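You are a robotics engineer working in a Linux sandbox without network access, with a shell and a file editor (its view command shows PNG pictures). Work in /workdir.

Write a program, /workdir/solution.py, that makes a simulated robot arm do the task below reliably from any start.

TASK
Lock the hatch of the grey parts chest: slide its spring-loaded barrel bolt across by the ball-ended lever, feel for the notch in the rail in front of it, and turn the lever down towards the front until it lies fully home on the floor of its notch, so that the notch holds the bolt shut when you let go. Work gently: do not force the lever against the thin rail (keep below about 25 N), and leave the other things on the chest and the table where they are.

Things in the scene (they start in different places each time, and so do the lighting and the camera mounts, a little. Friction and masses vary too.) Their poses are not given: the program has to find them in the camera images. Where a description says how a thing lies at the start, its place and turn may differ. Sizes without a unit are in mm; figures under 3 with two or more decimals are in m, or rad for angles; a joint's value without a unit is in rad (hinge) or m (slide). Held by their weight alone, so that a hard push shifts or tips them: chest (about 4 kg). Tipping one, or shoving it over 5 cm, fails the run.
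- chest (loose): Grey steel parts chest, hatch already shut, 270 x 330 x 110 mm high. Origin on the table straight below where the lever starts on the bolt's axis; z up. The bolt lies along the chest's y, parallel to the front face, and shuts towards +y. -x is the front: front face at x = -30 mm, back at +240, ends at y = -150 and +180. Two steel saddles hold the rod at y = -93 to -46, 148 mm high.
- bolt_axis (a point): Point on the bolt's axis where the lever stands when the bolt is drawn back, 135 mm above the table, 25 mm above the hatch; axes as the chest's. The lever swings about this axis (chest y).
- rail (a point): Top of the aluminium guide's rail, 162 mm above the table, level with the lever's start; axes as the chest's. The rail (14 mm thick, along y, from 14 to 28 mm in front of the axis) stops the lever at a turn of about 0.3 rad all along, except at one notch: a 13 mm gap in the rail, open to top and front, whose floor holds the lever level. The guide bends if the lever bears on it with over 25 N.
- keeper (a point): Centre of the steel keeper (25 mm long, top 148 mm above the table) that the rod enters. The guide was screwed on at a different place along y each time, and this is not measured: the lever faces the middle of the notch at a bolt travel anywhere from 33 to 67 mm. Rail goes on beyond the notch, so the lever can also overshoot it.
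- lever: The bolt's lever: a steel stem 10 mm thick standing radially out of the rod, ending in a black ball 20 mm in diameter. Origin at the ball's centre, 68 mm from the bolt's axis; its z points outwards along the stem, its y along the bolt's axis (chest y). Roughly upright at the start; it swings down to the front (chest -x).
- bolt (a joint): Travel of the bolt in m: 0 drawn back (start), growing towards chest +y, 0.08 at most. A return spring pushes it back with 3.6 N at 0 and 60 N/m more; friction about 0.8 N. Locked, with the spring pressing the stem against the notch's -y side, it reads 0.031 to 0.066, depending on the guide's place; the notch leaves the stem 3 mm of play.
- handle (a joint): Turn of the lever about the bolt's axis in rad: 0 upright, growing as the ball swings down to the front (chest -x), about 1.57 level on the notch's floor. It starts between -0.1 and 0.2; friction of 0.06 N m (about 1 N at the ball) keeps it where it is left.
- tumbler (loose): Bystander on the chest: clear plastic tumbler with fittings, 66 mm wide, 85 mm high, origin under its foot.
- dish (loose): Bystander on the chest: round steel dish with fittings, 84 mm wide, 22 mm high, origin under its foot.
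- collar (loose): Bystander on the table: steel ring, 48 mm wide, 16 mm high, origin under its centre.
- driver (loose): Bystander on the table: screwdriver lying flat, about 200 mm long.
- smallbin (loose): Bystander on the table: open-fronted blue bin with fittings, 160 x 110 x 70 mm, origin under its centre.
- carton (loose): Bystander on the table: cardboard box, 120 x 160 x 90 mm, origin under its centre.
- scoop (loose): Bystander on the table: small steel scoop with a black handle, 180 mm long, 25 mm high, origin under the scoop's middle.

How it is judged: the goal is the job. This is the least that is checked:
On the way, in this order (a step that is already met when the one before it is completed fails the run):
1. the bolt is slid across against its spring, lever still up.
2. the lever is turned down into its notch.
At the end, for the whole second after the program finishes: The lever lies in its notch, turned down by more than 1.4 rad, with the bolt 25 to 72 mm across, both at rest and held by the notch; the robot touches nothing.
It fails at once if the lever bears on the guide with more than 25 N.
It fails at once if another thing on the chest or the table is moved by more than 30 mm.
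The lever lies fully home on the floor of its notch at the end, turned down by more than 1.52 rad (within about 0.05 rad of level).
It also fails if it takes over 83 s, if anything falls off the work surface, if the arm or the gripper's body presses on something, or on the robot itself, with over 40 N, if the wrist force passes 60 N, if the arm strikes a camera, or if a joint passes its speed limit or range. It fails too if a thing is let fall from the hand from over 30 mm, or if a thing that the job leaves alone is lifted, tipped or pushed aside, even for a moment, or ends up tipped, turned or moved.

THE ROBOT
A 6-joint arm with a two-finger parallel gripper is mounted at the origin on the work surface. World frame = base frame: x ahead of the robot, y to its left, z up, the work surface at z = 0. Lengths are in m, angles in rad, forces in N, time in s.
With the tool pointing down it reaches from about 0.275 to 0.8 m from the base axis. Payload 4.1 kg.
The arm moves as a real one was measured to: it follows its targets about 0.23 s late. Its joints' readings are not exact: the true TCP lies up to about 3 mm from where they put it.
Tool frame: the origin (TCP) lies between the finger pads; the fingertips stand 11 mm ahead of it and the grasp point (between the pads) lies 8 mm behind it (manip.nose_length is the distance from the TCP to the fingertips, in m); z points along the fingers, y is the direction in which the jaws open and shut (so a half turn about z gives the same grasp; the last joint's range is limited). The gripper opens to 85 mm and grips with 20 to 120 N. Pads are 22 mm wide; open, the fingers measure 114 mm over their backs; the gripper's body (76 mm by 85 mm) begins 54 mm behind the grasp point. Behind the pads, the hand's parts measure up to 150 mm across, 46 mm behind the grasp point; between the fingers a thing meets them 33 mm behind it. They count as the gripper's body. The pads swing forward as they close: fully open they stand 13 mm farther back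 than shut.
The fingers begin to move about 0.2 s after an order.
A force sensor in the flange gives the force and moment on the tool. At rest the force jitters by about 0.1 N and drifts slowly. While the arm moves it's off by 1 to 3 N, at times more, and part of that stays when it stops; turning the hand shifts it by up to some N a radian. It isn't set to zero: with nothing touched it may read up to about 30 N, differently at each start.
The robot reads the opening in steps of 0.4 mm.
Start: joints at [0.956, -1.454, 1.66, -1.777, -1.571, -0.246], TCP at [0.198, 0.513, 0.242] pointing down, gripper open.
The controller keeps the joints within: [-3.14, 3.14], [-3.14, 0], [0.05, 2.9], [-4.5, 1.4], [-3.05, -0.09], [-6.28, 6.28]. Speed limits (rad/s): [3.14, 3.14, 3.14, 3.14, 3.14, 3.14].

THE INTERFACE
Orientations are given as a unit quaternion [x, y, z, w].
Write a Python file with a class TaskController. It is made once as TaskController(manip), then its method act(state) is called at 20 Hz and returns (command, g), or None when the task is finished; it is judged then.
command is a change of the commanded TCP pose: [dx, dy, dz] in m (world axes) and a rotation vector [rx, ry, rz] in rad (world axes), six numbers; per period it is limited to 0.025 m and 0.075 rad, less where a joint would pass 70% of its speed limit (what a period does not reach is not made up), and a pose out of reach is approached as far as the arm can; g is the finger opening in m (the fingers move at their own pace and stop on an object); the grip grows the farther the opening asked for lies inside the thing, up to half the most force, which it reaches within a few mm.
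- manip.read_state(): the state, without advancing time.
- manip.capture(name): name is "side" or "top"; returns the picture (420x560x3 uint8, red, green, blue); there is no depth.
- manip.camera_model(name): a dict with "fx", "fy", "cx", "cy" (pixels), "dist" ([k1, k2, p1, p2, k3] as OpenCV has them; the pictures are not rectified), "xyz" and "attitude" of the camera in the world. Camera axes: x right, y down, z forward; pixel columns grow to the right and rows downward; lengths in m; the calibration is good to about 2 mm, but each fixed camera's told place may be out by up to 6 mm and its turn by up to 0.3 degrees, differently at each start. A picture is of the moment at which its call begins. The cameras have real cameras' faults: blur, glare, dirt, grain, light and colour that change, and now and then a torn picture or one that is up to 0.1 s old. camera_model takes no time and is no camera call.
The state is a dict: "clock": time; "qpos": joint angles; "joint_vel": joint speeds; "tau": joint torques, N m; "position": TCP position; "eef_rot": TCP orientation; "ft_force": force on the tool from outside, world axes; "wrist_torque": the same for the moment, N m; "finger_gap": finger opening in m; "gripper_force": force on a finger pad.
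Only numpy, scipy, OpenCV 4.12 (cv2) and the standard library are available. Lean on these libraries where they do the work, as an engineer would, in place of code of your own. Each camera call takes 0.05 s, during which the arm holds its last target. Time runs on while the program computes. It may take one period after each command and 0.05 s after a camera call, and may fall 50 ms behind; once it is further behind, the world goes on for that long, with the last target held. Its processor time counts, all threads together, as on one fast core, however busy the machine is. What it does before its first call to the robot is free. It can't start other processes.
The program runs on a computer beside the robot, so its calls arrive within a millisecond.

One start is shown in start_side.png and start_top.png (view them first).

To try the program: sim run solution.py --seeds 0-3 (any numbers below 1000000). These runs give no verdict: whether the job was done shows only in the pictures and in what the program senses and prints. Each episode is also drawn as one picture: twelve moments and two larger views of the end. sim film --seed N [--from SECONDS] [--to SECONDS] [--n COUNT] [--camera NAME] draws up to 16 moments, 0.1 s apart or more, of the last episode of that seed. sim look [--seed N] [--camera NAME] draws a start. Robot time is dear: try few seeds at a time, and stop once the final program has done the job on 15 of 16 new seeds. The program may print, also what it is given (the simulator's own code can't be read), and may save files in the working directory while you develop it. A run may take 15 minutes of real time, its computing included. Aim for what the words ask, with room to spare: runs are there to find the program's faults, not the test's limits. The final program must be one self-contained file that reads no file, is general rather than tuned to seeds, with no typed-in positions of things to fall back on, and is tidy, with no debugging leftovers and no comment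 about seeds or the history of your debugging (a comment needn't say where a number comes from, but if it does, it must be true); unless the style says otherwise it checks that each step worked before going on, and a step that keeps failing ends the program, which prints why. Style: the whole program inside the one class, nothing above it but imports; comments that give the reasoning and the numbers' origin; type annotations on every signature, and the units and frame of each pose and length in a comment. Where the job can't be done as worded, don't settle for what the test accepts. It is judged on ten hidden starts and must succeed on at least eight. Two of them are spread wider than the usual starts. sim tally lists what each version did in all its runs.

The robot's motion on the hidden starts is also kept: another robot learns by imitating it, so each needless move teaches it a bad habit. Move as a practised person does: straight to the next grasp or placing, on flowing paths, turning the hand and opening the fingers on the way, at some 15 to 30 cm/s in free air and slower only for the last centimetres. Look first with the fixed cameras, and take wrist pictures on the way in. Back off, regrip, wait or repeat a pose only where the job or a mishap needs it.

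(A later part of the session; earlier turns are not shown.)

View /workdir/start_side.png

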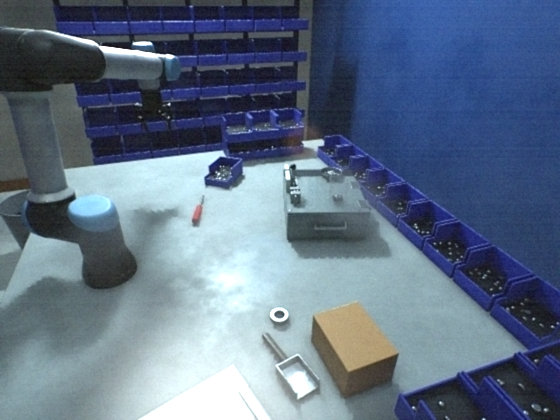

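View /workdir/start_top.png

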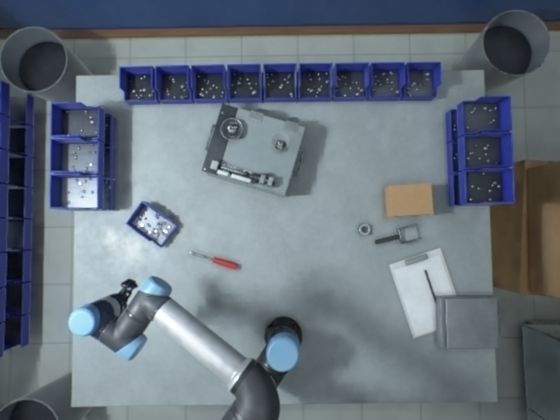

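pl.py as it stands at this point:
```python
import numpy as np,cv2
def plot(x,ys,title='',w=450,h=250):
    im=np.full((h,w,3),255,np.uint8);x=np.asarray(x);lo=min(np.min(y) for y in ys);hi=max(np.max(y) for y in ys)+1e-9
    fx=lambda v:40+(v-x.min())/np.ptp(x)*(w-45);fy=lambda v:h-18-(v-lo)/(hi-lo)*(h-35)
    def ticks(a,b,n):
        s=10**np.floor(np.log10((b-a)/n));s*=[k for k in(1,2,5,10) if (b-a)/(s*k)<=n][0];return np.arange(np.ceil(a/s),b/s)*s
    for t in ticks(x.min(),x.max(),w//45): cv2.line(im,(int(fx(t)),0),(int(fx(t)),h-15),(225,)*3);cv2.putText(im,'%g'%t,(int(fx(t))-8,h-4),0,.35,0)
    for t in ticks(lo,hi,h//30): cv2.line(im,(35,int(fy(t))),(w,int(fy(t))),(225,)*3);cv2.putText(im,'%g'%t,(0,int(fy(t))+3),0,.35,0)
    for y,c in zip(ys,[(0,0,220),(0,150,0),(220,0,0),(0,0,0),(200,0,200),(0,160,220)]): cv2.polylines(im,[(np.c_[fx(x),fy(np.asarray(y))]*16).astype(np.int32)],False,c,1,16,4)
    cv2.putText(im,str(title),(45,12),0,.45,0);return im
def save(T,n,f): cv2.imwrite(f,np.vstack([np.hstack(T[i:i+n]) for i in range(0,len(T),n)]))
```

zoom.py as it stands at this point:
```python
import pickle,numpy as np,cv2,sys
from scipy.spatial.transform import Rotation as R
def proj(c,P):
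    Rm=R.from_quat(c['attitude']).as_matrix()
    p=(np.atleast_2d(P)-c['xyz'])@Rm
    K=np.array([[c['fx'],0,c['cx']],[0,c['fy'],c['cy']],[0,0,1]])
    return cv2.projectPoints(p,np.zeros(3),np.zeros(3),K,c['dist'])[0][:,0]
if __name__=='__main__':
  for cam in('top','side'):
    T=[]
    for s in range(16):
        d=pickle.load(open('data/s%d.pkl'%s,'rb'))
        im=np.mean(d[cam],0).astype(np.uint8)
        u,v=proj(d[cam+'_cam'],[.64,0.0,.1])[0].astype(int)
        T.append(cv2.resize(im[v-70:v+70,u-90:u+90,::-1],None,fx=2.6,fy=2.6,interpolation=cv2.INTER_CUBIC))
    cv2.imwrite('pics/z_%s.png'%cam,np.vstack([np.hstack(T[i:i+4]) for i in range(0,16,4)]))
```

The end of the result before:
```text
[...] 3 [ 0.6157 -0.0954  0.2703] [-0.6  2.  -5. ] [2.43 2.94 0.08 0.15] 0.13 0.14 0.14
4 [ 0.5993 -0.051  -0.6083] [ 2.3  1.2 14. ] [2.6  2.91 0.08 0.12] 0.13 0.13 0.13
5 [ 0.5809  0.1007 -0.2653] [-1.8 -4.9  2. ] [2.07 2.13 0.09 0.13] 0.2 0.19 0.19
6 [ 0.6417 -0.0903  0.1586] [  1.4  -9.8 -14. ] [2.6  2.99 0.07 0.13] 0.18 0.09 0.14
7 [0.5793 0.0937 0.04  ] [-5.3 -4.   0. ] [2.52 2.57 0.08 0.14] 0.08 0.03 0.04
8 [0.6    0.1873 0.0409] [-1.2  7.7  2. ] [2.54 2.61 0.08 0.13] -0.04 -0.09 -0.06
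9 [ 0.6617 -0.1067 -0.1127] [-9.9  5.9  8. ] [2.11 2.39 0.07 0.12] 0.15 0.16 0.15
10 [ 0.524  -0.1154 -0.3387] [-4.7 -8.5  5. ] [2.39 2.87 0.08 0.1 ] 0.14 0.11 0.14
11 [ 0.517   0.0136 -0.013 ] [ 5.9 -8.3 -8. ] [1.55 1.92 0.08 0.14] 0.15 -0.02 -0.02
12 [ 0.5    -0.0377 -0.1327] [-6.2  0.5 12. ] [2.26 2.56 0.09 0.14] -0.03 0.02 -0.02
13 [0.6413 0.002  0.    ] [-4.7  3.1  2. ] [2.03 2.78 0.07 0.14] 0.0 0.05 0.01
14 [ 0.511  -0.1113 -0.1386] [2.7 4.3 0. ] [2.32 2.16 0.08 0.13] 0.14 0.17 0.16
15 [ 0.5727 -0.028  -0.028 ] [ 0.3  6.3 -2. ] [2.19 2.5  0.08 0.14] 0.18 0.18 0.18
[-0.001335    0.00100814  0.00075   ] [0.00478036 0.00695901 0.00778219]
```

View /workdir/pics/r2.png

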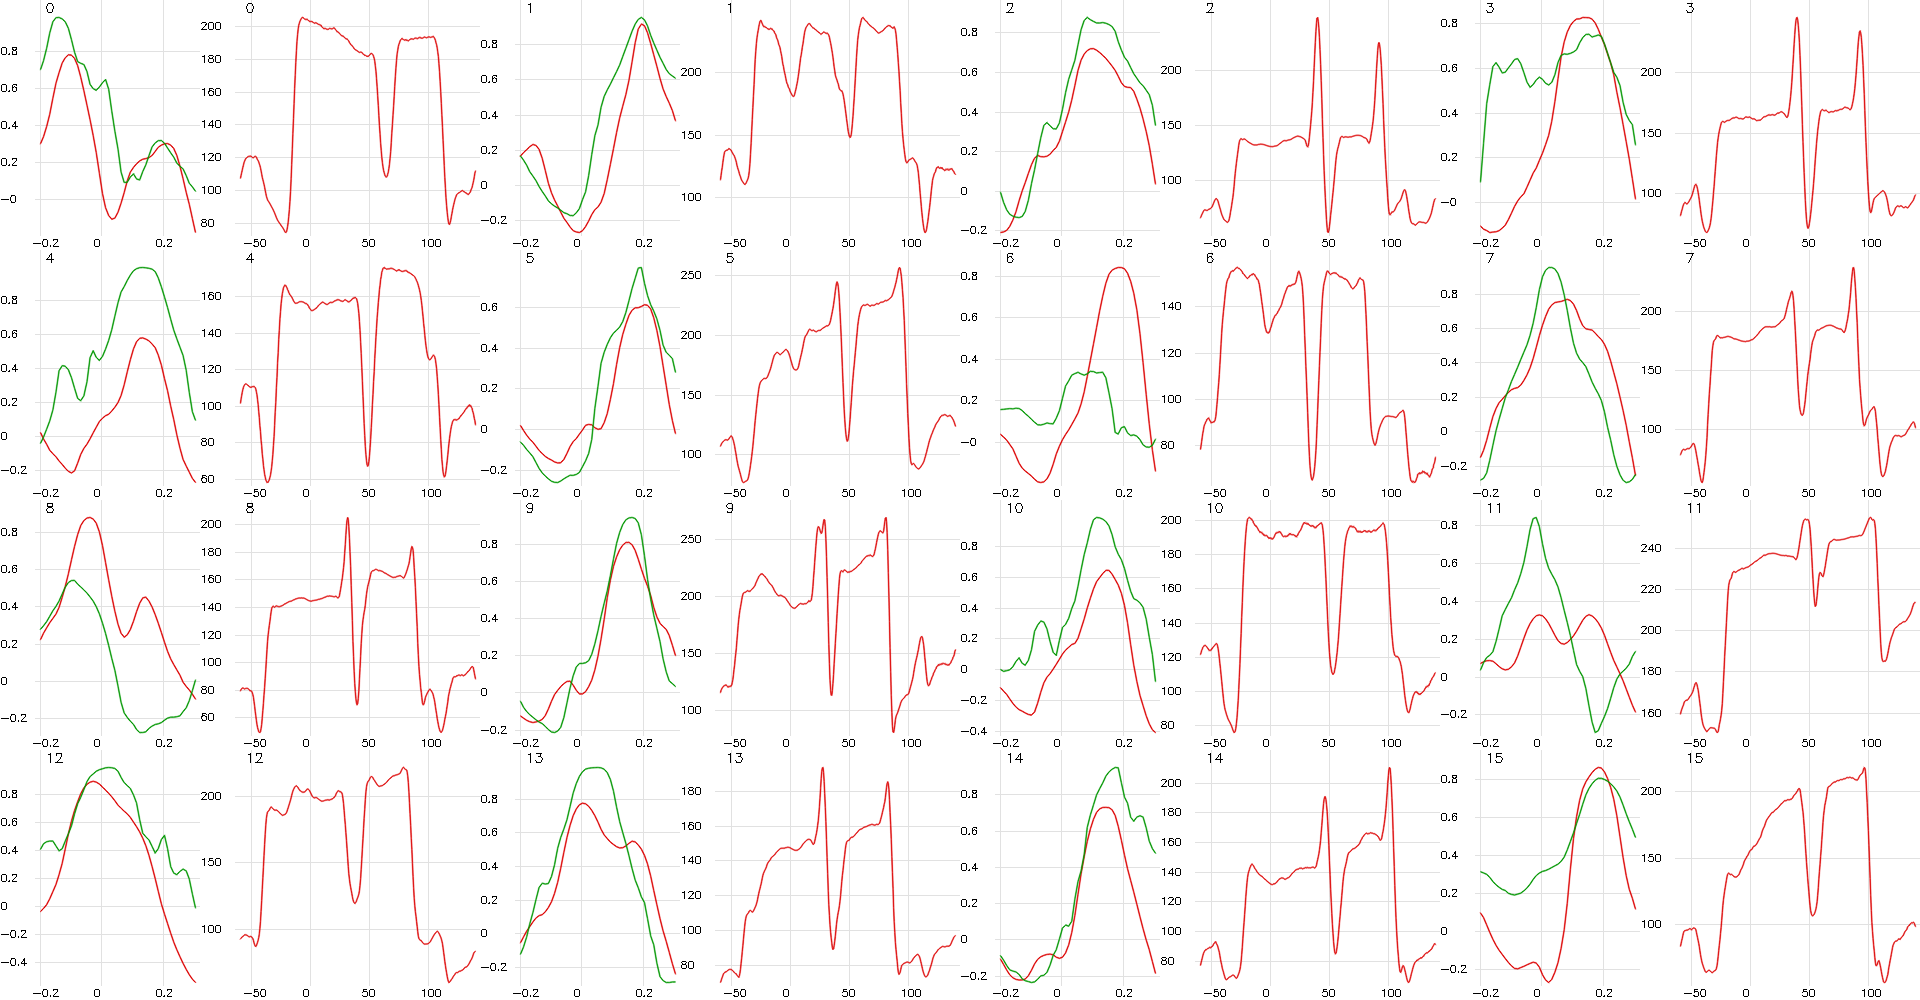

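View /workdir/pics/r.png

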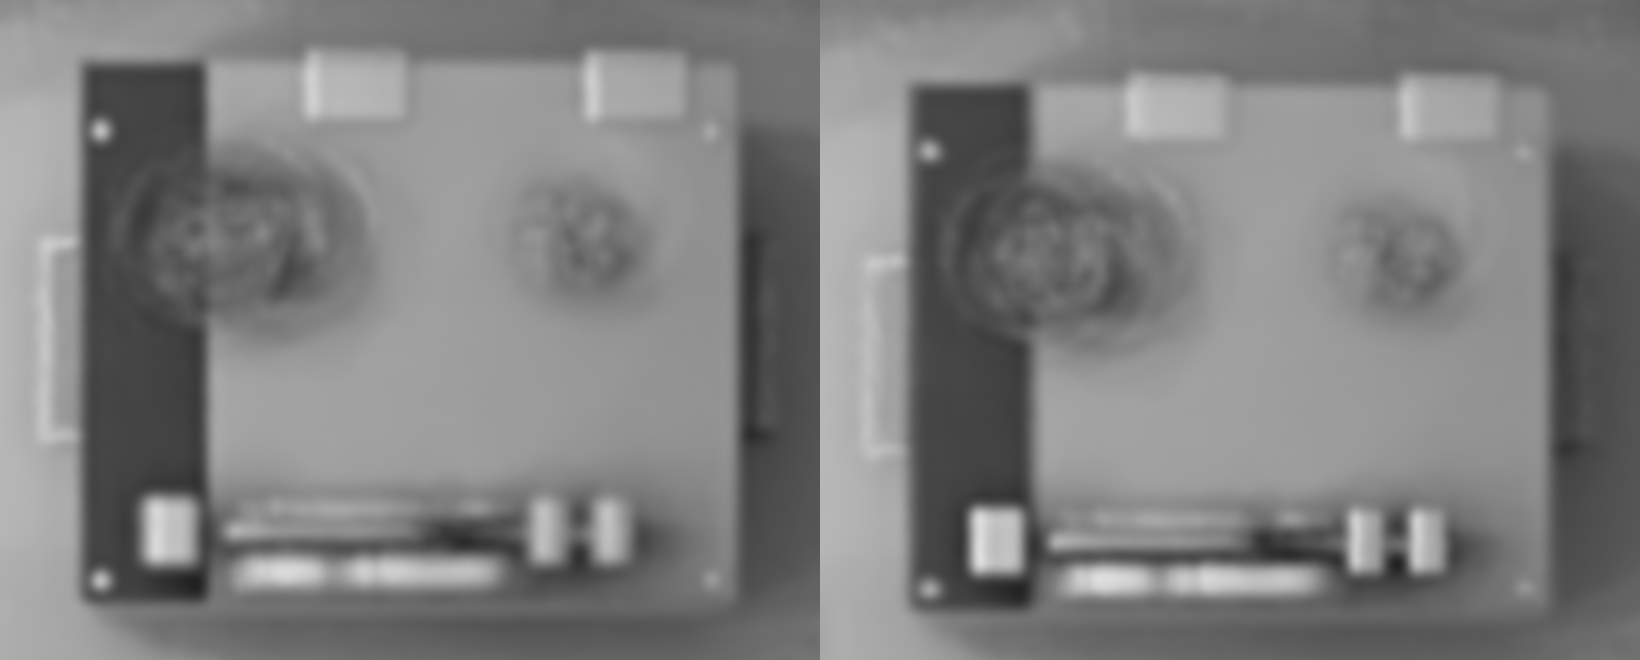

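```bash
cd /workdir; cat > head.py <<'E'
from typing import Any, Generator, Optional

import cv2
import numpy as np
from scipy import fft, ndimage
from scipy.spatial.transform import Rotation


class TaskController:
    """Locks the chest's barrel bolt: pinch the ball, slide, feel for the notch, turn down.

    Units are m, rad, N and s unless a comment says mm. World frame: the robot's base.
    Chest frame: origin on the table below the lever's start, +y along the bolt's travel,
    -x to the front, z up. A chest pose is (world x, world y, yaw about z).
    """

    Command = tuple[np.ndarray, float]  # (change of the TCP pose in world axes, finger opening)
    Steps = Generator[Command, None, Any]  # a motion: yields one command per period
    Edge = tuple[Any, Any, int]  # (start, end, contrast), see _box_edges
    Samples = tuple[np.ndarray, np.ndarray, np.ndarray]  # see _sample_edges

    PERIOD = 0.05  # s, act() is called at 20 Hz

    # The mechanism, from the task's description (m and rad, chest frame).
    AXIS_HEIGHT = 0.135
    LEVER = 0.068  # from the bolt's axis to the ball's centre
    BALL = 0.020  # diameter
    RAIL_HEIGHT = 0.162
    NOTCH_RANGE = (0.033, 0.067)  # bolt travel at which the lever faces the notch's middle
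    START_TURNS = (-0.1, 0.2)

    # The plan view searched for the chest: 256 cells of 5 mm cover the arm's reach ahead of it.
    CELLS = 256
    CELL = 0.005  # m
    PLAN_CORNER = (0.0, -0.64)  # m, world x and y of the first cell

    def __init__(self, manip: Any) -> None:
        self.manip = manip
        self.top_samples = self._sample_edges(self._top_edges())
        # The chest's front may face up to a quarter turn away from world -x.
        self.yaws = np.radians(np.arange(-90, 91, 3))
        self.templates = [self._template(yaw) for yaw in self.yaws]
        self.state: dict = {}
        self.script = self._run()

    def act(self, state: dict) -> Optional[Command]:
        self.state = state
        return next(self.script, None)

E
cat > vision.py <<'E'
    # ------------------------------------------------------------------ seeing

    def _look(self) -> Optional[tuple[np.ndarray, float, float]]:
        """Chest pose (world; m, m, rad), lever's turn (rad) and notch (bolt travel, m), or None."""
        top, top_cam = self._picture("top")
        side, side_cam = self._picture("side")
        rough, match = self._search_plan(top, top_cam)
        # Chests scored 0.45 to 0.63 in trial pictures, the best other place 0.39 at most.
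        if match < 0.33:
            return None
        top_pose = self._fit(top, top_cam, rough, self.top_samples,
                             [(3, 0.002, 4), (2, 0.0007, 2), (2, 0.0003, 2)])
        # The cameras' told poses are out by different amounts, so the side picture gets its own
        # fit, starting within 3 cm of the top one.
        outline = self._sample_edges(self._visible_edges(side_cam, top_pose))
        side_pose = self._fit(side, side_cam, top_pose, outline,
                              [(12, 0.0025, 0), (2, 0.001, 2), (2, 0.0004, 2)])
        views = [(top, top_cam, top_pose), (side, side_cam, side_pose)]

        # Each camera measures across its line of sight only. Their stated errors are about equal,
        # so a least-squares blend weights the two alike. The top camera sees yaw best.
        weights = []
        for _, cam, pose in views:
            ray = self._to_world(pose, self._ball_at(0.0, 0.0)) - cam["xyz"]
            weights.append((np.eye(3) - np.outer(ray, ray) / (ray @ ray))[:2, :2])
        place = np.linalg.solve(sum(weights), weights[0] @ top_pose[:2] + weights[1] @ side_pose[:2])
        chest = np.append(place, 0.75 * top_pose[2] + 0.25 * side_pose[2])

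        turns = np.linspace(*self.START_TURNS, 31)
        darkness = sum(self._ball_score(*view, turns) for view in views)
        return chest, float(turns[darkness.argmax()]), self._see_notch(*views[0])

    def _picture(self, name: str) -> tuple[np.ndarray, dict]:
        """A grey picture and its camera. The median of three drops a torn frame and some grain."""
        frames = [self.manip.capture(name).astype(np.float32) for _ in range(3)]
        a, b, c = [cv2.cvtColor(frame, cv2.COLOR_RGB2GRAY) for frame in frames]
        cam = dict(self.manip.camera_model(name))
        cam["axes"] = Rotation.from_quat(cam["attitude"]).as_matrix()
        return np.clip(a, np.minimum(b, c), np.maximum(b, c)), cam

    def _search_plan(self, grey: np.ndarray, cam: dict) -> tuple[np.ndarray, float]:
        """Rough chest pose (world; m, m, rad) from edge directions, and its match from 0 to 1."""
        xs, ys = [corner + self.CELL * np.arange(self.CELLS) for corner in self.PLAN_CORNER]
        # The plan is drawn 0.12 m above the table, between the lid and the fittings on it.
        grid = np.stack(np.meshgrid(xs, ys, [0.12], indexing="ij"), axis=-1)[:, :, 0]
        plan = self._read(cv2.GaussianBlur(np.log(grey + 8), (0, 0), 0.8), cam, grid)
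        slope = (cv2.Sobel(plan, -1, 0, 1) + 1j * cv2.Sobel(plan, -1, 1, 0)) / 8
        size = np.abs(slope) + 1e-9
        # Any step over some 2 % per cell counts alike, so that glare and shade matter little.
        strength, direction = size / (size + 0.02), slope / size
        spectra = fft.fft2(np.array([strength * direction, strength * direction**2], np.complex64))
        scores = np.array([fft.ifft2((spectra * t).sum(axis=0)).real for t in self.templates])
        k, i, j = np.unravel_index(scores.argmax(), scores.shape)
        return np.array([xs[i], ys[j], self.yaws[k]]), float(scores[k, i, j])

    def _template(self, yaw: float) -> np.ndarray:
        """Spectra of the chest's edge normals at a yaw (rad), as complex numbers on the plan.

        Edges of unknown contrast are squared, which makes a normal and its opposite equal.
        """
        points, along, contrast = self.top_samples
        pose = np.array([0.0, 0.0, yaw])
        cells = np.rint(self._to_world(pose, points)[:, :2] / self.CELL).astype(int) % self.CELLS
        normal = self._to_world(pose, along) @ np.array([1j, -1, 0])
        planes = np.zeros((2, self.CELLS, self.CELLS), np.complex64)
        np.add.at(planes[0], tuple(cells.T), normal * contrast)
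        np.add.at(planes[1], tuple(cells.T), 0.7 * normal**2 * (contrast == 0))
        return np.conj(fft.fft2(planes)) / len(points)

    def _fit(self, grey: np.ndarray, cam: dict, pose: np.ndarray, samples: Samples,
             grids: list[tuple[int, float, int]]) -> np.ndarray:
        """Refines a chest pose (world; m, m, rad) until the model's edges lie on the picture's.

        Each grid is (steps to either side in x and y, step in m, steps in yaw); a step in yaw
        moves a point 0.2 m from the origin by as much.
        """
        points, along, contrast = samples
        level = cv2.GaussianBlur(grey, (0, 0), 3) + 8
        slopes = [ndimage.gaussian_filter(grey, 0.7, order=o) / level for o in ((0, 1), (1, 0))]
        for n, step, n_yaw in grids:
            offsets = np.mgrid[-n:n + 1, -n:n + 1, -n_yaw:n_yaw + 1].reshape(3, -1).T
            poses = pose + offsets * [step, step, step / 0.2]
            ends = self._project(cam, self._to_world(pose, np.array([points, points + 1e-3 * along])))
            tangent = (ends[1] - ends[0]) / np.linalg.norm(ends[1] - ends[0], axis=1, keepdims=True)
            pixels = self._project(cam, self._to_world(poses[:, None], points))
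            du, dv = [cv2.remap(s, pixels.astype(np.float32), None, cv2.INTER_CUBIC) for s in slopes]
            across = du * tangent[:, 1] - dv * tangent[:, 0]
            across = np.where(contrast == 0, np.abs(across), across * contrast)
            # arcsinh keeps a few glints from outvoting long, faint edges.
            pose = poses[np.arcsinh(across / 0.02).mean(axis=1).argmax()]
        return pose

    def _ball_score(self, grey: np.ndarray, cam: dict, pose: np.ndarray,
                    turns: np.ndarray) -> np.ndarray:
        """For each turn (rad), how much darker it is 3 mm inside the ball's rim than 3 mm outside."""
        centres = self._to_world(pose, np.array([self._ball_at(0.0, turn) for turn in turns]))
        angles = np.linspace(0, 2 * np.pi, 16, endpoint=False)
        ring = np.column_stack([np.cos(angles), np.sin(angles)]) @ cam["axes"][:, :2].T
        outer, inner = [self._read(grey, cam, centres[:, None] + (self.BALL / 2 + d) * ring)
                        for d in (0.003, -0.003)]
        return np.tanh(np.log((outer.clip(0) + 8) / (inner.clip(0) + 8)) / 0.3).mean(axis=1)

    def _see_notch(self, grey: np.ndarray, cam: dict, pose: np.ndarray) -> float:
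        """Bolt travel (m) at which the top picture shows the gap in the bright rail."""
        ys = np.arange(-0.06, 0.13, 0.0005)
        xs = np.linspace(-0.025, -0.017, 5)  # m, chest frame: the middle of the rail's width
        grid = np.stack(np.meshgrid(xs, ys, [self.RAIL_HEIGHT], indexing="ij"), axis=-1)[:, :, 0]
        profile = self._read(grey, cam, self._to_world(pose, grid)).mean(axis=0)
        # Opening by 12 mm takes off the glints on the rail's rounded ends, which would shift them.
        rise = ndimage.gaussian_filter1d(ndimage.grey_opening(profile, 24), 4, order=1)
        notches = np.arange(*self.NOTCH_RANGE, 0.00025)
        # The rail's four ends (m from the notch's middle; the outer two measured in pictures).
        ends = ((-0.077, 1), (-0.0065, -1), (0.0065, 1), (0.047, -1))
        score = sum(sign * np.interp(notches + y, ys, rise) for y, sign in ends)
        return float(notches[score.argmax()])

    def _top_edges(self) -> list[Edge]:
        """What the top camera sees of the chest (mm, chest frame).

        The dark strip's width, the keeper's place and the widths of keeper and saddles were
        measured in top pictures; the rest is from the task's description.
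        """
        return [
            *self._box_edges((-30, 240), (117, 180), 110, -1),  # dark strip beside the hatch
            *self._box_edges((-17, 17), (119, 144), 148, 1),  # keeper
            *self._box_edges((-17, 17), (-61, -46), 148, 1),  # saddles
            *self._box_edges((-17, 17), (-93, -78), 148, 1),
            *self._box_edges((-28, -14), (-10, 80), 162, 1)[1::2],  # the rail's long sides
            *[edge for k, edge in enumerate(self._box_edges((-30, 240), (-150, 117), 110, 0))
              if k != 2],  # the hatch's three outer sides
        ]

    def _visible_edges(self, cam: dict, pose: np.ndarray) -> list[Edge]:
        """The edges of the chest's body that face a camera (mm, chest frame)."""
        bounds = np.array([[-30, -150, 0], [240, 180, 110]])
        eye = 1000 * Rotation.from_euler("z", -pose[2]).apply(cam["xyz"] - [*pose[:2], 0])
        seen = np.array([eye < bounds[0], eye > bounds[1]])  # faces, by low or high side and axis
        edges = [((240, 117, 110), (20, 117, 110), 1)]  # the dark strip, behind the bolt
        for axis, a, b in np.ndindex(3, 2, 2):
            i, j = (axis + 1) % 3, (axis + 2) % 3
            if seen[a, i] or seen[b, j]:
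                ends = bounds.copy()
                ends[:, i], ends[:, j] = bounds[a, i], bounds[b, j]
                edges.append((ends[0], ends[1], 0))
        return edges

    @staticmethod
    def _box_edges(xs: tuple[int, int], ys: tuple[int, int], z: int, contrast: int) -> list[Edge]:
        """A level rectangle (mm, chest frame), anticlockwise seen from above.

        Contrast is 1 if it is brighter to an edge's left, -1 if darker, 0 if the light decides.
        """
        corners = [(xs[0], ys[0], z), (xs[1], ys[0], z), (xs[1], ys[1], z), (xs[0], ys[1], z)]
        return [(corners[k], corners[(k + 1) % 4], contrast) for k in range(4)]

    @staticmethod
    def _sample_edges(edges: list[Edge]) -> Samples:
        """Points every 5 mm along the edges (m, chest frame), their directions and contrasts."""
        rows = []
        for start, end, contrast in edges:
            span = np.subtract(end, start)
            length = np.linalg.norm(span)
            count = round(length / 5)
            rows += [((start + span * (k + 0.5) / count) / 1000, span / length, contrast)
                     for k in range(count)]
        return tuple(np.array(column) for column in zip(*rows))

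    def _read(self, image: np.ndarray, cam: dict, grid: np.ndarray) -> np.ndarray:
        """The image's values at a two-dimensional grid of points (m, world)."""
        pixels = self._project(cam, grid).astype(np.float32)
        return cv2.remap(image, pixels, None, cv2.INTER_CUBIC, borderMode=cv2.BORDER_REPLICATE)

    @staticmethod
    def _project(cam: dict, points: np.ndarray) -> np.ndarray:
        """Pixels of points (m, world).

        OpenCV's lens model, written out because cv2.projectPoints also works out a Jacobian,
        which is slow for the 10^5 points of a fit.
        """
        local = (points - cam["xyz"]) @ cam["axes"]
        x, y = local[..., 0] / local[..., 2], local[..., 1] / local[..., 2]
        k1, k2, p1, p2, k3 = cam["dist"]
        r2 = x * x + y * y
        scale = 1 + r2 * (k1 + r2 * (k2 + r2 * k3)) + 2 * (p1 * y + p2 * x)
        return np.stack([cam["fx"] * (x * scale + p2 * r2) + cam["cx"],
                         cam["fy"] * (y * scale + p1 * r2) + cam["cy"]], axis=-1)

    @staticmethod
    def _to_world(pose: np.ndarray, points: np.ndarray) -> np.ndarray:
        """Points from the chest frame to the world (m); chest poses and points broadcast."""
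        cos, sin = np.cos(pose[..., 2]), np.sin(pose[..., 2])
        x, y, z = np.moveaxis(points, -1, 0)
        return np.stack(np.broadcast_arrays(pose[..., 0] + cos * x - sin * y,
                                            pose[..., 1] + sin * x + cos * y, z), axis=-1)

    def _ball_at(self, travel: float, turn: float) -> np.ndarray:
        """The ball's centre (m, chest frame) at a bolt travel (m) and a turn of the lever (rad)."""
        return np.array([-self.LEVER * np.sin(turn), travel,
                         self.AXIS_HEIGHT + self.LEVER * np.cos(turn)])
E
cat > probe_m.py <<'E'
    def _send(self, p, rot=np.zeros(3)):
        d=p-self.target; self.target=p.copy()
        return np.r_[d,rot], self.opening
    def _hold(self,t):
        for _ in range(round(t/.05)): yield self._send(self.target)
    def F(self): return self.axes.T@(self.state['ft_force']-self.zero)
    def _run(self):
        self.target=self.state['position'].copy(); self.opening=.085; self.zero=self.state['ft_force']
        self.chest,turn,notch=self._look(); print(self.chest,turn,notch,self.manip.read_state()['clock'])
        self.axes=Rotation.from_euler('z',self.chest[2]).as_matrix()
        at=lambda y,t:self._to_world(self.chest,self._ball_at(y,t))+[0,0,-.002]
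        rot=(Rotation.from_euler('xz',[np.pi,self.chest[2]])*Rotation.from_quat(self.state['eef_rot']).inv()).as_rotvec()
        p0=self.target.copy();p3=at(.008,turn);p2=p3+[0,0,.13];p1=p2+(p0-p2)*.3
        n=70;self.opening=.06;lr=0
        for k in range(1,n+1):
            u=k/n;s=u*u*(3-2*u);r=min(1,u/.8);r=r*r*(3-2*r)
            yield self._send((1-s)**3*p0+3*s*(1-s)**2*p1+3*s*s*(1-s)*p2+s**3*p3,rot*(r-lr));lr=r
        yield from self._hold(.8)
        self.zero=self.state['ft_force']
        while self.opening>.016:
            self.opening-=.002 if self.opening>.0225 else .0004
            yield self._send(self.target)
        yield from self._hold(.6)
        for k in range(1,17):
            u=k/16;s=u*u*(3-2*u);yield self._send(at(.008+s*(notch-.024),turn+(.2-turn)*s))
        yield from self._hold(.8)
        f0=self.F()[0];t=.2
        while self.F()[0]-f0<2.5 and t<.45:
            t+=.003*.05/.068;yield self._send(at(notch-.016,t))
        yield from self._hold(.8)
        y=notch-.016
        while y<notch:
            y+=.005*.05;yield self._send(at(y,t))
        yield from self._hold(.8)

E
cat > logwrap.py <<'E'

import pickle, time, os
_Base=TaskController
class TaskController(_Base):
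    def act(self,s):
        if not hasattr(self,'log'): self.log=[]; self.t0='%.6f'%time.time()
        r=_Base.act(self,s)
        self.log.append(dict(s,target=self.target.copy(),opening=self.opening,zero=np.array(getattr(self,'zero',np.zeros(3))),phase=self._ph()))
        if r is None or len(self.log)%40==0:
            os.makedirs('logs',exist_ok=True);pickle.dump((self.log,getattr(self,'chest',None)),open('logs/%s.pkl'%self.t0,'wb'))
        if len(self.log)==1: print('LOG',self.t0)
        return r
    def _ph(self):
        g=self.script;n=[]
        while g is not None and g.gi_frame is not None: n.append(g.gi_code.co_name);g=g.gi_yieldfrom
        return '/'.join(n[1:])
E
cat > go.sh <<'E'
sim run $1 --seeds $2 > run.log; grep -v LOG run.log
python3 - <<'P'
import re,os
for s,n in re.findall(r'seed (\d+):.*?LOG ([\d.]+)',open('run.log').read(),re.S):
    if os.path.exists('logs/%s.pkl'%n): os.rename('logs/%s.pkl'%n,'logs/s%s.pkl'%s)
P
E
cat > show.py <<'E'
import pickle,sys,numpy as np
from pl import *
from scipy.spatial.transform import Rotation as R
def get(s):
    L,c=pickle.load(open('logs/s%s.pkl'%s,'rb'));A=R.from_euler('z',c[2]).as_matrix();g=lambda k:np.array([l[k] for l in L]);o=[c[0],c[1],.135]
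    ph=g('phase');t=g('clock');Z=g('zero');i0=np.flatnonzero((Z[1:]!=Z[:-1]).any(1));i0=i0[0]+1 if len(i0) else 0
    return dict(t=t,p=(g('position')-o)@A*1e3,c=(g('target')-o)@A*1e3,F=(g('ft_force')-Z[i0])@A,M=(g('wrist_torque')-g('wrist_torque')[i0])@A,gap=g('finger_gap')*1e3,op=g('opening')*1e3,gf=g('gripper_force'),ph=ph,i0=i0,tau=g('tau'))
if __name__=='__main__':
  T=[];ss=sys.argv[1:]
  for s in ss:
    d=get(s);k=slice(max(d['i0']-20,0),None);t=d['t'][k];w=1800//len(ss)
    th=lambda p:np.arctan2(-p[k,0],p[k,2]+2)*68
    T.append([plot(t,d['F'][k].T,s+' F',w,300),plot(t,d['M'][k].T,'M',w,200),plot(t,[d['p'][k,1],d['c'][k,1],th(d['p']),th(d['c'])],'y, arc',w,300),plot(t,(d['c']-d['p'])[k].clip(-2,2).T,'err',w,200),plot(t,[d['gap'][k],d['op'][k],d['gf'][k]],'gap',w,200)])
  save([T[j][i] for i in range(5) for j in range(len(ss))],len(ss),'pics/p.png')
E
cat > vt.py <<'E'
import pickle,time,numpy as np,glob
exec(open('head.py').read()+open('probe_m.py').read()+open('vision.py').read())
class M:
    def __init__(s,k): s.d=pickle.load(open('data/s%d.pkl'%k,'rb'));s.i=0
    def capture(s,n): s.i+=1;return s.d[n][s.i%4]
    def camera_model(s,n): return s.d[n+'_cam']
c=TaskController(None)
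for k in range(16):
    c.manip=M(k);t=time.time();r=c._look();t=time.time()-t;print(k,r[0].round(4),round(r[1],2),round(r[2]*1e3,1),round(t,2),round(c._search_plan(*c._picture('top'))[1],2))
E
python3 vt.py; cat head.py probe_m.py vision.py logwrap.py > probe.py; bash go.sh probe.py 2-3; python3 show.py 2 3
```

View /workdir/pics/p.png

```text
0 [ 0.5976 -0.1462 -0.3207] -0.08 63.5 0.84 0.6
1 [0.645  0.0939 0.1397] 0.19 45.5 0.27 0.45
2 [ 0.6441 -0.0977  0.0321] 0.09 50.5 0.28 0.61
3 [ 0.6153 -0.0956  0.27  ] 0.16 50.5 0.24 0.6
4 [ 0.6007 -0.0513 -0.6038] 0.13 48.0 0.25 0.57
5 [ 0.5802  0.102  -0.2633] 0.18 49.5 0.24 0.5
6 [ 0.6427 -0.0889  0.1561] 0.14 35.0 0.26 0.63
7 [0.5773 0.0956 0.0421] 0.04 44.0 0.25 0.6
8 [0.599  0.1868 0.0434] -0.05 41.5 0.25 0.58
9 [ 0.6568 -0.1051 -0.1092] 0.15 37.0 0.26 0.55
10 [ 0.5224 -0.1124 -0.3364] 0.13 52.5 0.27 0.58
11 [ 0.5202  0.0142 -0.0162] -0.02 59.0 0.26 0.47
12 [ 0.4976 -0.0363 -0.1332] 0.0 36.5 0.57 0.54
13 [6.386e-01 2.800e-03 5.000e-04] 0.0 38.0 0.28 0.54
14 [ 0.5107 -0.1118 -0.1476] 0.12 56.5 0.29 0.58
15 [ 0.5724 -0.0286 -0.0278] 0.18 53.0 0.26 0.57
seed 2: ran (19.78 s, 0.18 s of it while the program computed)
  peaks (forces smoothed over 0.04 s; joint_speed as a share of its limit): {'wrist_N': 20.33, 'joint_speed': 0.29}
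  printed:
    [ 0.64413599 -0.09772143  0.03210988] 0.09000000000000002 0.05050000000000002 0.4833
seed 3: ran (20.46 s, 0.16 s of it while the program computed)
  peaks (forces smoothed over 0.04 s; joint_speed as a share of its limit): {'wrist_N': 14.01, 'joint_speed': 0.29}
  printed:
    [ 0.61529352 -0.0955738   0.27004939] 0.16000000000000006 0.05050000000000002 0.4583
seed 2 drawn, picture: /workdir/pics/film_20_2.png
seed 3 drawn, picture: /workdir/pics/film_20_3.png
2 run
```

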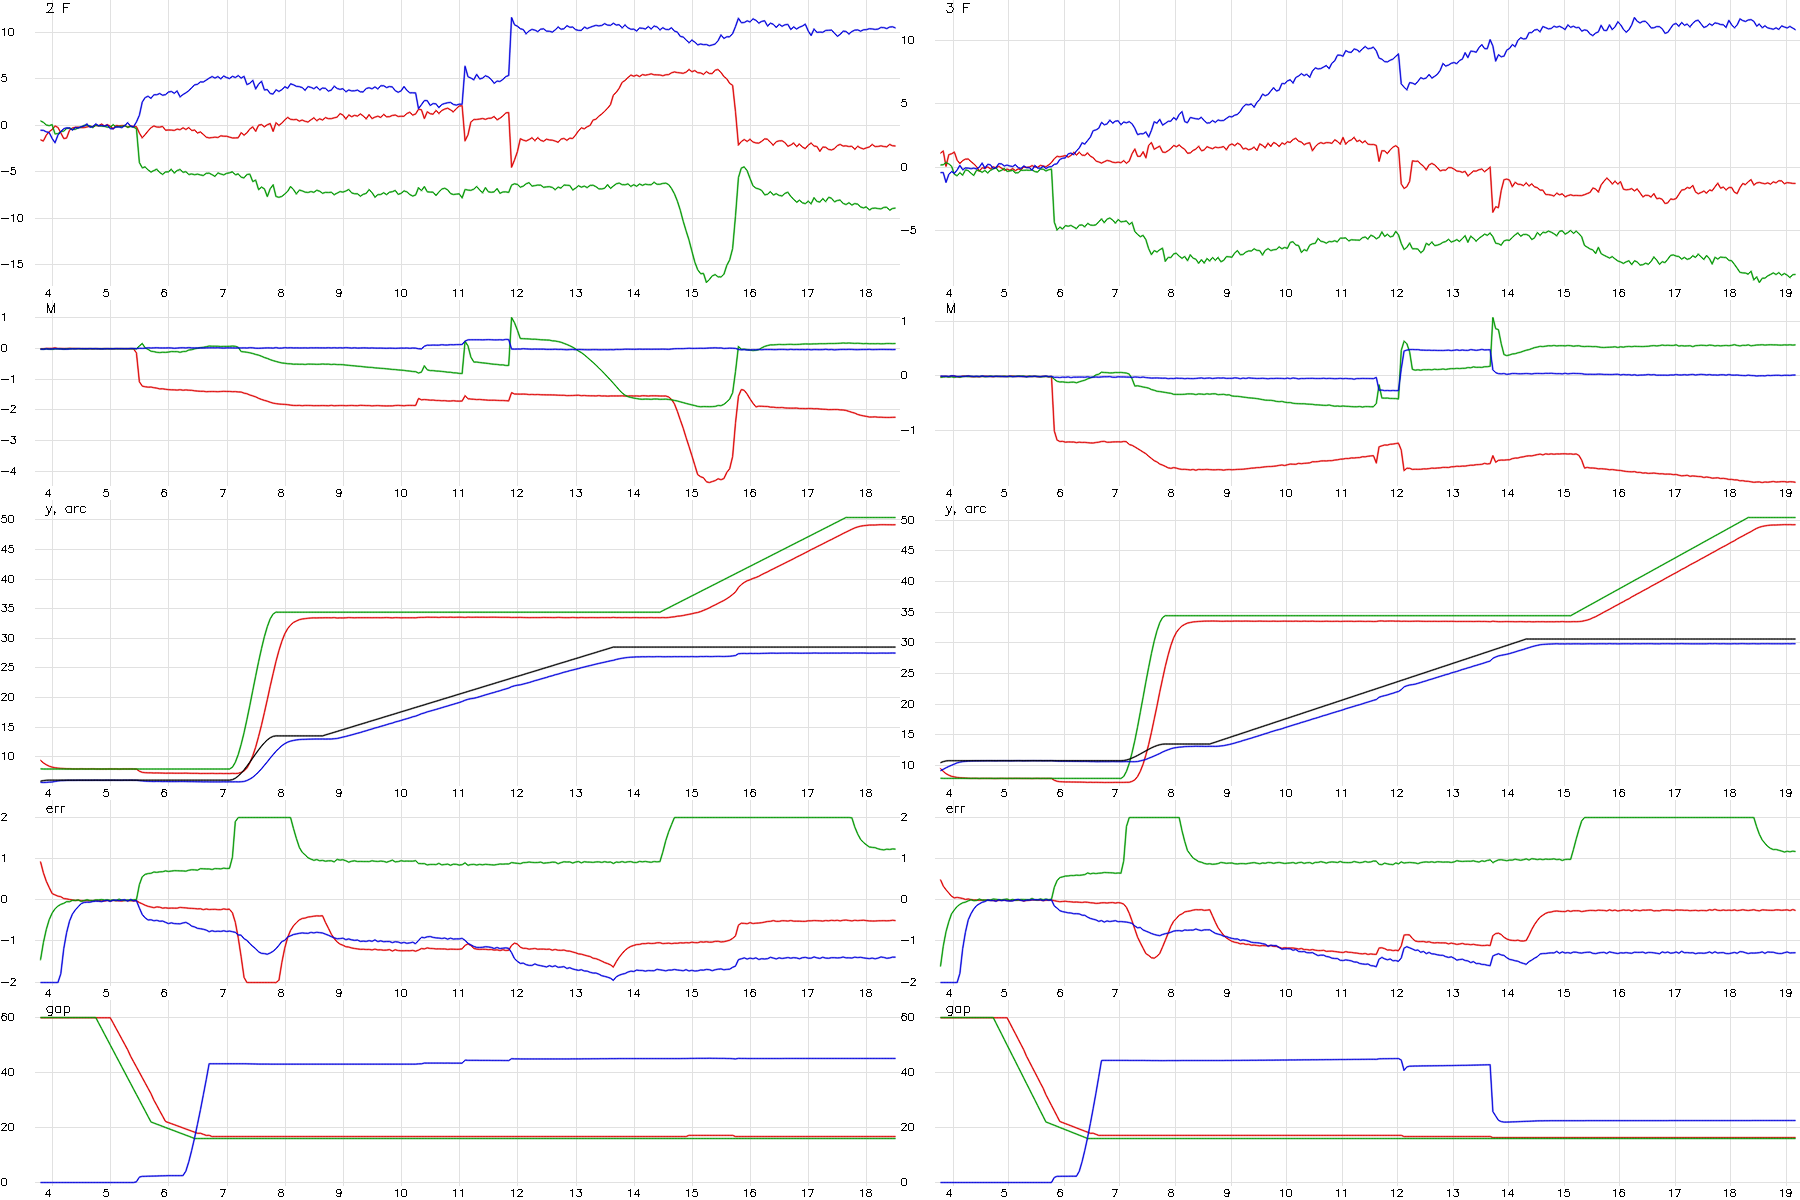

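View /workdir/pics/film_20_3.png

```bash
cd /workdir; sim film --seed 3 --from 5 --to 15 --n 4; python3 - <<'E'
from show import *
np.set_printoptions(precision=2,suppress=True,linewidth=200)
for s in (2,3):
    d=get(s)
    for k in list(range(d['i0']+12,d['i0']+44,1))+list(range(d['i0']+44,len(d['t']),12)): print('%.2f'%d['t'][k],d['p'][k],d['F'][k],d['M'][k],'%.1f %.1f %.1f'%(d['op'][k],d['gap'][k],d['gf'][k]))
E
```

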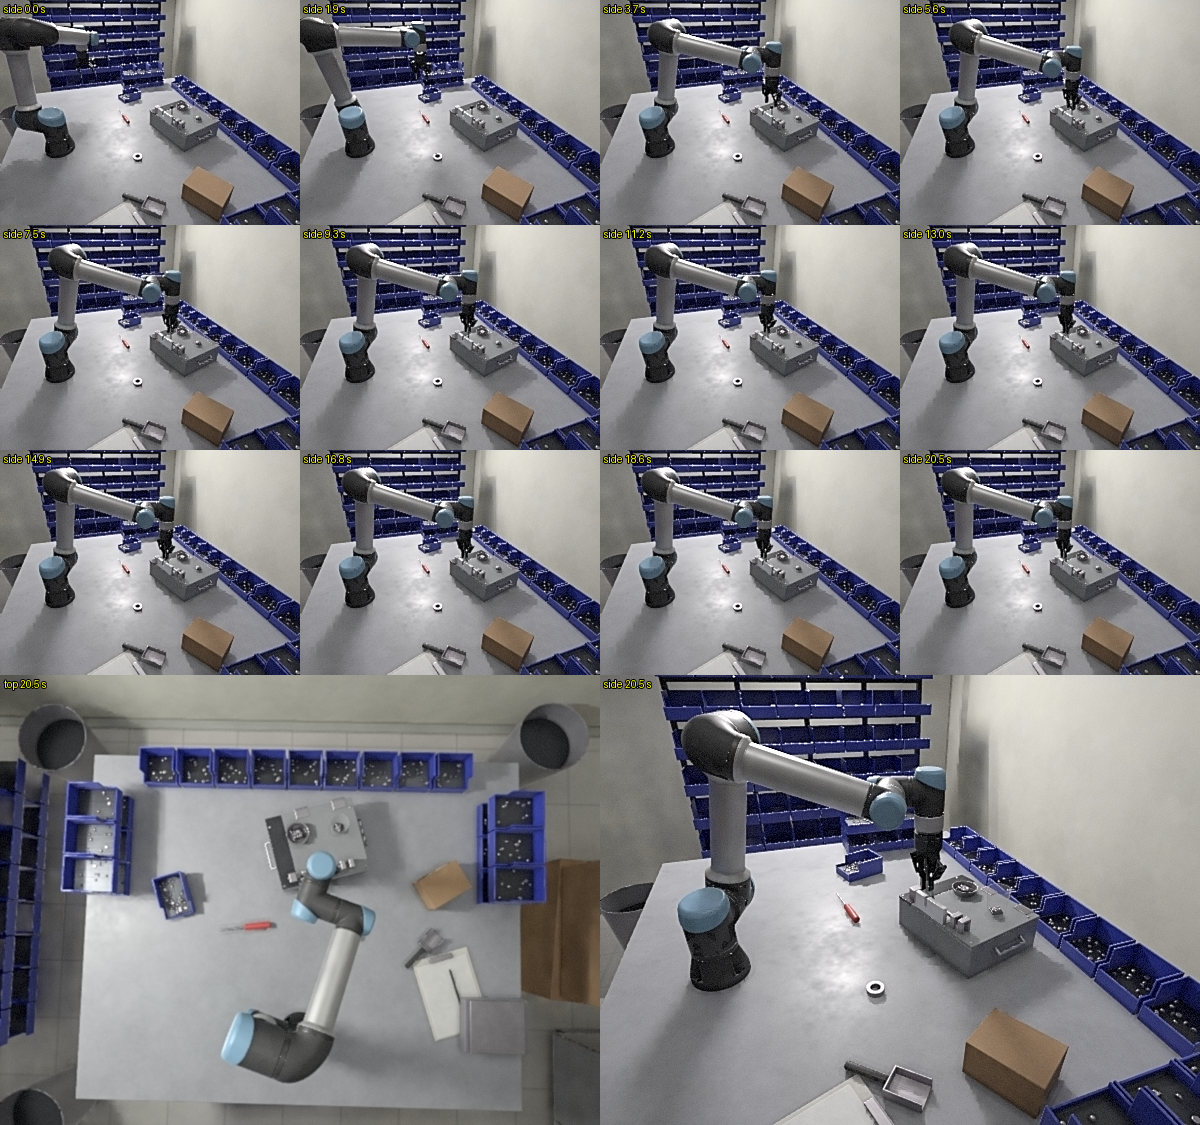

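```text
picture: /workdir/pics/part_0_3.png
5.38 [-6.09  8.   65.75] [-0.08 -0.15 -0.11] [0.   0.   0.01] 34.0 44.0 0.0
5.43 [-6.1   7.99 65.74] [-0.08 -0.31  0.41] [-0.14 -0.    0.  ] 32.0 42.0 0.2
5.48 [-6.05  7.63 65.92] [-0.78 -3.96  1.13] [-1.07  0.09  0.02] 30.0 40.1 2.0
5.53 [-6.02  7.44 66.08] [-1.3  -4.53  2.54] [-1.22  0.17  0.01] 28.0 38.1 2.2
5.58 [-5.98  7.38 66.16] [-0.94 -4.43  3.04] [-1.24  0.03  0.02] 26.0 36.2 2.2
5.63 [-5.96  7.36 66.21] [-0.57 -4.76  3.16] [-1.25 -0.02  0.03] 24.0 34.2 2.3
5.68 [-5.94  7.35 66.21] [-0.2  -4.97  2.96] [-1.25 -0.08  0.02] 22.0 32.3 2.3
5.73 [-5.93  7.32 66.23] [-0.03 -4.83  3.33] [-1.27 -0.09  0.03] 21.6 30.0 2.3
5.78 [-5.94  7.33 66.22] [-0.13 -4.68  3.34] [-1.28 -0.12  0.03] 21.2 28.0 2.4
5.83 [-5.94  7.32 66.24] [-0.15 -5.04  3.46] [-1.31 -0.12  0.03] 20.8 26.1 2.4
5.88 [-5.91  7.32 66.24] [-0.07 -5.23  3.29] [-1.3  -0.11  0.03] 20.4 24.1 2.4
5.93 [-5.92  7.29 66.27] [-0.48 -4.98  3.35] [-1.32 -0.12  0.03] 20.0 22.2 2.5
5.98 [-5.91  7.31 66.3 ] [-0.46 -4.96  3.63] [-1.33 -0.11  0.03] 19.6 21.8 2.5
6.03 [-5.91  7.3  66.28] [-0.46 -4.69  3.69] [-1.34 -0.09  0.03] 19.2 21.4 2.5
6.08 [-5.91  7.29 66.3 ] [-0.5  -5.08  3.51] [-1.34 -0.09  0.02] 18.8 21.0 2.5
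6.13 [-5.91  7.29 66.3 ] [-0.37 -4.82  3.73] [-1.34 -0.09  0.02] 18.4 20.6 2.5
6.18 [-5.93  7.29 66.3 ] [-0.41 -4.72  3.11] [-1.34 -0.11  0.03] 18.0 20.2 2.5
6.23 [-5.92  7.3  66.28] [-0.23 -4.99  3.36] [-1.35 -0.09  0.03] 17.6 19.8 2.5
6.28 [-5.92  7.3  66.27] [-0.39 -4.96  3.54] [-1.34 -0.09  0.03] 17.2 19.5 4.1
6.33 [-5.91  7.28 66.3 ] [-0.2  -5.23  3.76] [-1.35 -0.04  0.04] 16.8 19.1 7.6
6.38 [-5.91  7.27 66.36] [-0.51 -5.19  4.1 ] [-1.35 -0.03  0.03] 16.4 18.7 11.7
6.43 [-5.9   7.27 66.38] [-0.47 -5.27  4.39] [-1.37 -0.    0.03] 16.0 18.3 16.3
6.48 [-5.9   7.28 66.41] [-0.78 -5.21  4.47] [-1.38  0.02  0.03] 16.0 17.9 21.2
6.53 [-5.9   7.24 66.42] [-0.67 -5.29  4.71] [-1.38  0.04  0.03] 16.0 17.9 26.4
6.58 [-5.88  7.25 66.43] [-0.94 -5.35  4.71] [-1.38  0.05  0.02] 16.0 17.5 31.8
6.63 [-5.89  7.25 66.46] [-1.22 -5.12  4.91] [-1.4   0.07  0.03] 16.0 17.1 37.4
6.68 [-5.88  7.25 66.49] [-1.31 -5.1   5.12] [-1.39  0.09  0.03] 16.0 17.1 43.2
6.73 [-5.88  7.26 66.47] [-1.27 -5.27  5.29] [-1.39  0.08  0.03] 16.0 16.7 43.2
6.78 [-5.88  7.24 66.49] [-1.23 -5.44  5.15] [-1.39  0.08  0.03] 16.0 16.7 43.2
6.83 [-5.88  7.24 66.48] [-1.26 -5.09  5.28] [-1.4   0.08  0.03] 16.0 16.7 43.2
6.88 [-5.88  7.25 66.49] [-1.09 -5.19  5.06] [-1.39  0.07  0.03] 16.0 16.7 43.2
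6.93 [-5.89  7.23 66.47] [-1.12 -5.28  5.34] [-1.39  0.08  0.02] 16.0 16.7 43.2
6.98 [-5.88  7.24 66.49] [-1.13 -5.12  5.2 ] [-1.39  0.08  0.03] 16.0 16.7 43.2
7.58 [-8.1  15.42 66.26] [ 0.12 -6.61  4.8 ] [-1.65 -0.24  0.02] 16.0 16.7 43.1
8.18 [-12.96  33.01  65.47] [ 0.68 -7.34  4.25] [-1.85 -0.5   0.03] 16.0 16.7 43.0
8.78 [-13.12  33.55  65.44] [ 0.77 -7.17  3.83] [-1.84 -0.51  0.03] 16.0 16.7 43.0
9.38 [-14.51  33.57  65.17] [ 0.74 -7.28  4.01] [-1.85 -0.6   0.03] 16.0 16.7 43.0
9.98 [-16.22  33.55  64.77] [ 1.02 -7.27  3.75] [-1.85 -0.7   0.02] 16.0 16.7 43.0
10.58 [-18.    33.64  64.16] [ 1.64 -7.5   2.36] [-1.68 -0.72  0.12] 16.0 16.7 43.4
11.18 [-19.8   33.64  63.79] [ 0.41 -6.95  5.13] [-1.64 -0.27  0.29] 16.0 16.7 44.4
11.78 [-21.39  33.63  63.29] [ 1.38 -7.12  5.3 ] [-1.69 -0.54  0.3 ] 16.0 16.7 44.4
12.38 [-23.11  33.58  63.1 ] [-1.56 -6.4  10.39] [-1.5   0.29 -0.01] 16.0 16.7 44.9
12.98 [-24.69  33.58  62.53] [-1.   -6.72 10.35] [-1.52 -0.01 -0.03] 16.0 16.7 44.9
13.58 [-26.05  33.58  62.03] [ 2.28 -6.74 10.81] [-1.54 -1.02 -0.03] 16.0 16.7 45.0
14.18 [-26.71  33.57  61.8 ] [ 5.45 -6.29 10.42] [-1.53 -1.64 -0.01] 16.0 16.7 45.1
14.78 [-26.73  33.87  61.78] [ 5.69 -9.07  9.62] [-2.31 -1.73  0.  ] 16.0 16.7 45.1
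15.38 [-26.76  35.73  61.77] [  5.99 -16.03   8.8 ] [-4.29 -1.88  0.03] 16.0 17.1 45.1
15.98 [-27.21  39.97  61.49] [-1.47 -5.68 11.2 ] [-1.63 -0.04 -0.04] 16.0 16.7 45.1
16.58 [-27.26  42.8   61.48] [-1.81 -7.29 10.86] [-1.93  0.14 -0.02] 16.0 16.7 45.1
17.18 [-27.26  45.79  61.49] [-2.75 -8.21 10.07] [-1.96  0.17 -0.03] 16.0 16.7 45.1
17.78 [-27.27  48.73  61.46] [-2.52 -8.38 10.29] [-2.09  0.18 -0.03] 16.0 16.7 45.1
18.38 [-27.26  49.27  61.48] [-2.02 -9.08 10.62] [-2.24  0.17 -0.02] 16.0 16.7 45.1
5.36 [-10.83   7.99  65.13] [ 0.05 -0.21 -0.01] [-0.    0.01 -0.01] 34.0 44.0 0.0
5.41 [-10.84   7.97  65.13] [ 0.16 -0.17 -0.18] [-0. -0. -0.] 32.0 42.0 0.0
5.46 [-10.83   8.    65.13] [ 0.05 -0.31  0.17] [0. 0. 0.] 30.0 40.1 0.0
5.51 [-10.83   8.    65.13] [ 0.03 -0.34 -0.02] [-0.01 -0.   -0.  ] 28.0 38.1 0.0
5.56 [-10.83   7.98  65.13] [ 0.17 -0.11 -0.05] [-0.01 -0.01 -0.  ] 26.0 36.2 0.0
5.61 [-10.82   7.99  65.14] [ 0.13 -0.12  0.1 ] [-0.   -0.01 -0.  ] 24.0 34.2 0.0
5.66 [-10.83   7.98  65.12] [ 0.08 -0.25 -0.06] [-0.   -0.    0.01] 22.0 31.9 0.0
5.71 [-10.83   7.99  65.14] [ 0.23 -0.17  0.06] [-0.01 -0.01 -0.  ] 21.6 30.0 0.0
5.76 [-10.83   7.98  65.13] [ 0.4  -0.12  0.08] [-0. -0. -0.] 21.2 28.0 0.0
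5.81 [-10.82   7.69  65.28] [ 0.72 -4.28  0.26] [-1.   -0.06 -0.02] 20.8 26.1 1.9
5.86 [-10.8    7.53  65.33] [ 0.88 -4.91  0.31] [-1.17 -0.09 -0.02] 20.4 24.1 2.2
5.91 [-10.79   7.46  65.39] [ 0.86 -4.68  0.65] [-1.19 -0.1  -0.02] 20.0 22.2 2.2
5.96 [-10.8    7.44  65.41] [ 0.9  -4.82  0.74] [-1.19 -0.1  -0.01] 19.6 21.8 2.3
6.01 [-10.8    7.42  65.43] [ 0.95 -4.56  0.77] [-1.2  -0.11 -0.02] 19.2 21.4 2.3
6.06 [-10.79   7.42  65.44] [ 0.83 -4.61  1.08] [-1.2  -0.11 -0.01] 18.8 21.0 2.3
6.11 [-10.79   7.41  65.45] [ 0.95 -4.55  1.14] [-1.2  -0.11 -0.02] 18.4 20.6 2.3
6.16 [-10.78   7.41  65.46] [ 1.2  -4.67  1.03] [-1.2  -0.11 -0.01] 18.0 20.2 2.3
6.21 [-10.79   7.4   65.46] [ 1.   -4.79  1.33] [-1.21 -0.12 -0.02] 17.6 19.8 2.3
6.26 [-10.78   7.4   65.47] [ 1.2  -4.53  1.54] [-1.21 -0.1  -0.01] 17.2 19.5 4.1
6.31 [-10.77   7.4   65.5 ] [ 0.99 -4.51  1.96] [-1.21 -0.08 -0.01] 16.8 19.1 7.5
6.36 [-10.78   7.38  65.51] [ 0.97 -4.65  1.86] [-1.21 -0.07 -0.02] 16.4 18.7 11.7
6.41 [-10.78   7.35  65.55] [ 1.15 -4.38  2.14] [-1.21 -0.05 -0.01] 16.0 18.3 16.4
6.46 [-10.77   7.37  65.58] [ 0.9  -4.51  2.41] [-1.22 -0.03 -0.02] 16.0 17.9 21.5
6.51 [-10.76   7.35  65.6 ] [ 0.79 -4.54  2.91] [-1.22 -0.01 -0.02] 16.0 17.9 26.8
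6.56 [-10.75   7.36  65.62] [ 0.53 -4.5   2.97] [-1.21  0.03 -0.01] 16.0 17.5 32.5
6.61 [-10.75   7.35  65.65] [ 0.45 -4.26  3.09] [-1.21  0.04 -0.02] 16.0 17.1 38.3
6.66 [-10.76   7.35  65.63] [ 0.36 -4.04  3.56] [-1.19  0.07 -0.01] 16.0 17.1 44.4
6.71 [-10.77   7.33  65.67] [ 0.46 -4.33  3.38] [-1.19  0.07 -0.01] 16.0 17.1 44.4
6.76 [-10.76   7.34  65.64] [ 0.56 -4.05  3.43] [-1.2   0.07 -0.01] 16.0 17.1 44.4
6.81 [-10.77   7.34  65.65] [ 0.52 -3.97  3.74] [-1.21  0.06 -0.01] 16.0 17.1 44.4
6.86 [-10.77   7.34  65.64] [ 0.43 -4.11  3.51] [-1.2   0.06 -0.02] 16.0 17.1 44.4
6.91 [-10.76   7.35  65.63] [ 0.39 -4.36  3.66] [-1.2   0.07 -0.02] 16.0 17.1 44.4
6.96 [-10.77   7.35  65.66] [ 0.43 -4.09  3.69] [-1.2   0.07 -0.01] 16.0 17.1 44.4
7.56 [-11.49  15.51  65.58] [ 1.98 -6.84  2.94] [-1.5  -0.24 -0.03] 16.0 17.1 44.3
8.16 [-13.22  33.08  65.37] [ 1.44 -6.99  3.62] [-1.7  -0.33 -0.04] 16.0 17.1 44.3
8.76 [-13.28  33.62  65.38] [ 1.57 -7.07  3.74] [-1.71 -0.33 -0.03] 16.0 17.1 44.4
9.36 [-14.61  33.6   65.19] [ 1.47 -6.55  5.  ] [-1.68 -0.4  -0.03] 16.0 17.1 44.4
9.96 [-16.29  33.61  64.91] [ 1.85 -6.28  6.61] [-1.63 -0.47 -0.04] 16.0 17.1 44.5
10.56 [-17.96  33.59  64.58] [ 1.87 -5.57  7.77] [-1.56 -0.52 -0.04] 16.0 17.1 44.6
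11.16 [-19.64  33.59  64.18] [ 2.19 -5.67  9.07] [-1.49 -0.55 -0.04] 16.0 17.1 44.7
11.76 [-21.43  33.61  63.56] [ 1.31 -5.41  8.35] [-1.26 -0.4  -0.26] 16.0 17.1 45.0
12.36 [-23.29  33.62  62.73] [ 0.51 -6.4   6.79] [-1.7   0.12  0.49] 16.0 16.7 42.4
12.96 [-24.93  33.59  62.22] [-0.   -5.84  8.21] [-1.66  0.14  0.47] 16.0 16.7 42.5
13.56 [-26.52  33.56  61.7 ] [-0.31 -5.23  9.36] [-1.59  0.18  0.48] 16.0 16.7 42.8
14.16 [-28.29  33.53  60.87] [-1.3  -5.14 10.01] [-1.49  0.43  0.05] 16.0 16.3 22.1
14.76 [-29.38  33.51  60.47] [-2.16 -5.08 10.95] [-1.42  0.56  0.06] 16.0 16.3 22.5
15.36 [-29.4   33.69  60.46] [-2.13 -6.12 10.83] [-1.68  0.54  0.04] 16.0 16.3 22.5
15.96 [-29.4   36.29  60.48] [-1.27 -7.34 11.47] [-1.72  0.53  0.04] 16.0 16.3 22.5
16.56 [-29.43  39.29  60.46] [-2.3  -7.38 11.  ] [-1.77  0.56  0.03] 16.0 16.3 22.5
17.16 [-29.42  42.24  60.46] [-1.72 -7.06 11.21] [-1.82  0.56  0.03] 16.0 16.3 22.5
17.76 [-29.42  45.25  60.47] [-1.21 -7.18 11.35] [-1.86  0.56  0.02] 16.0 16.3 22.5
18.36 [-29.42  48.2   60.47] [-0.94 -8.15 11.64] [-1.93  0.56  0.02] 16.0 16.3 22.5
18.96 [-29.42  49.34  60.46] [-1.26 -8.33 11.06] [-1.93  0.58  0.02] 16.0 16.3 22.5
```

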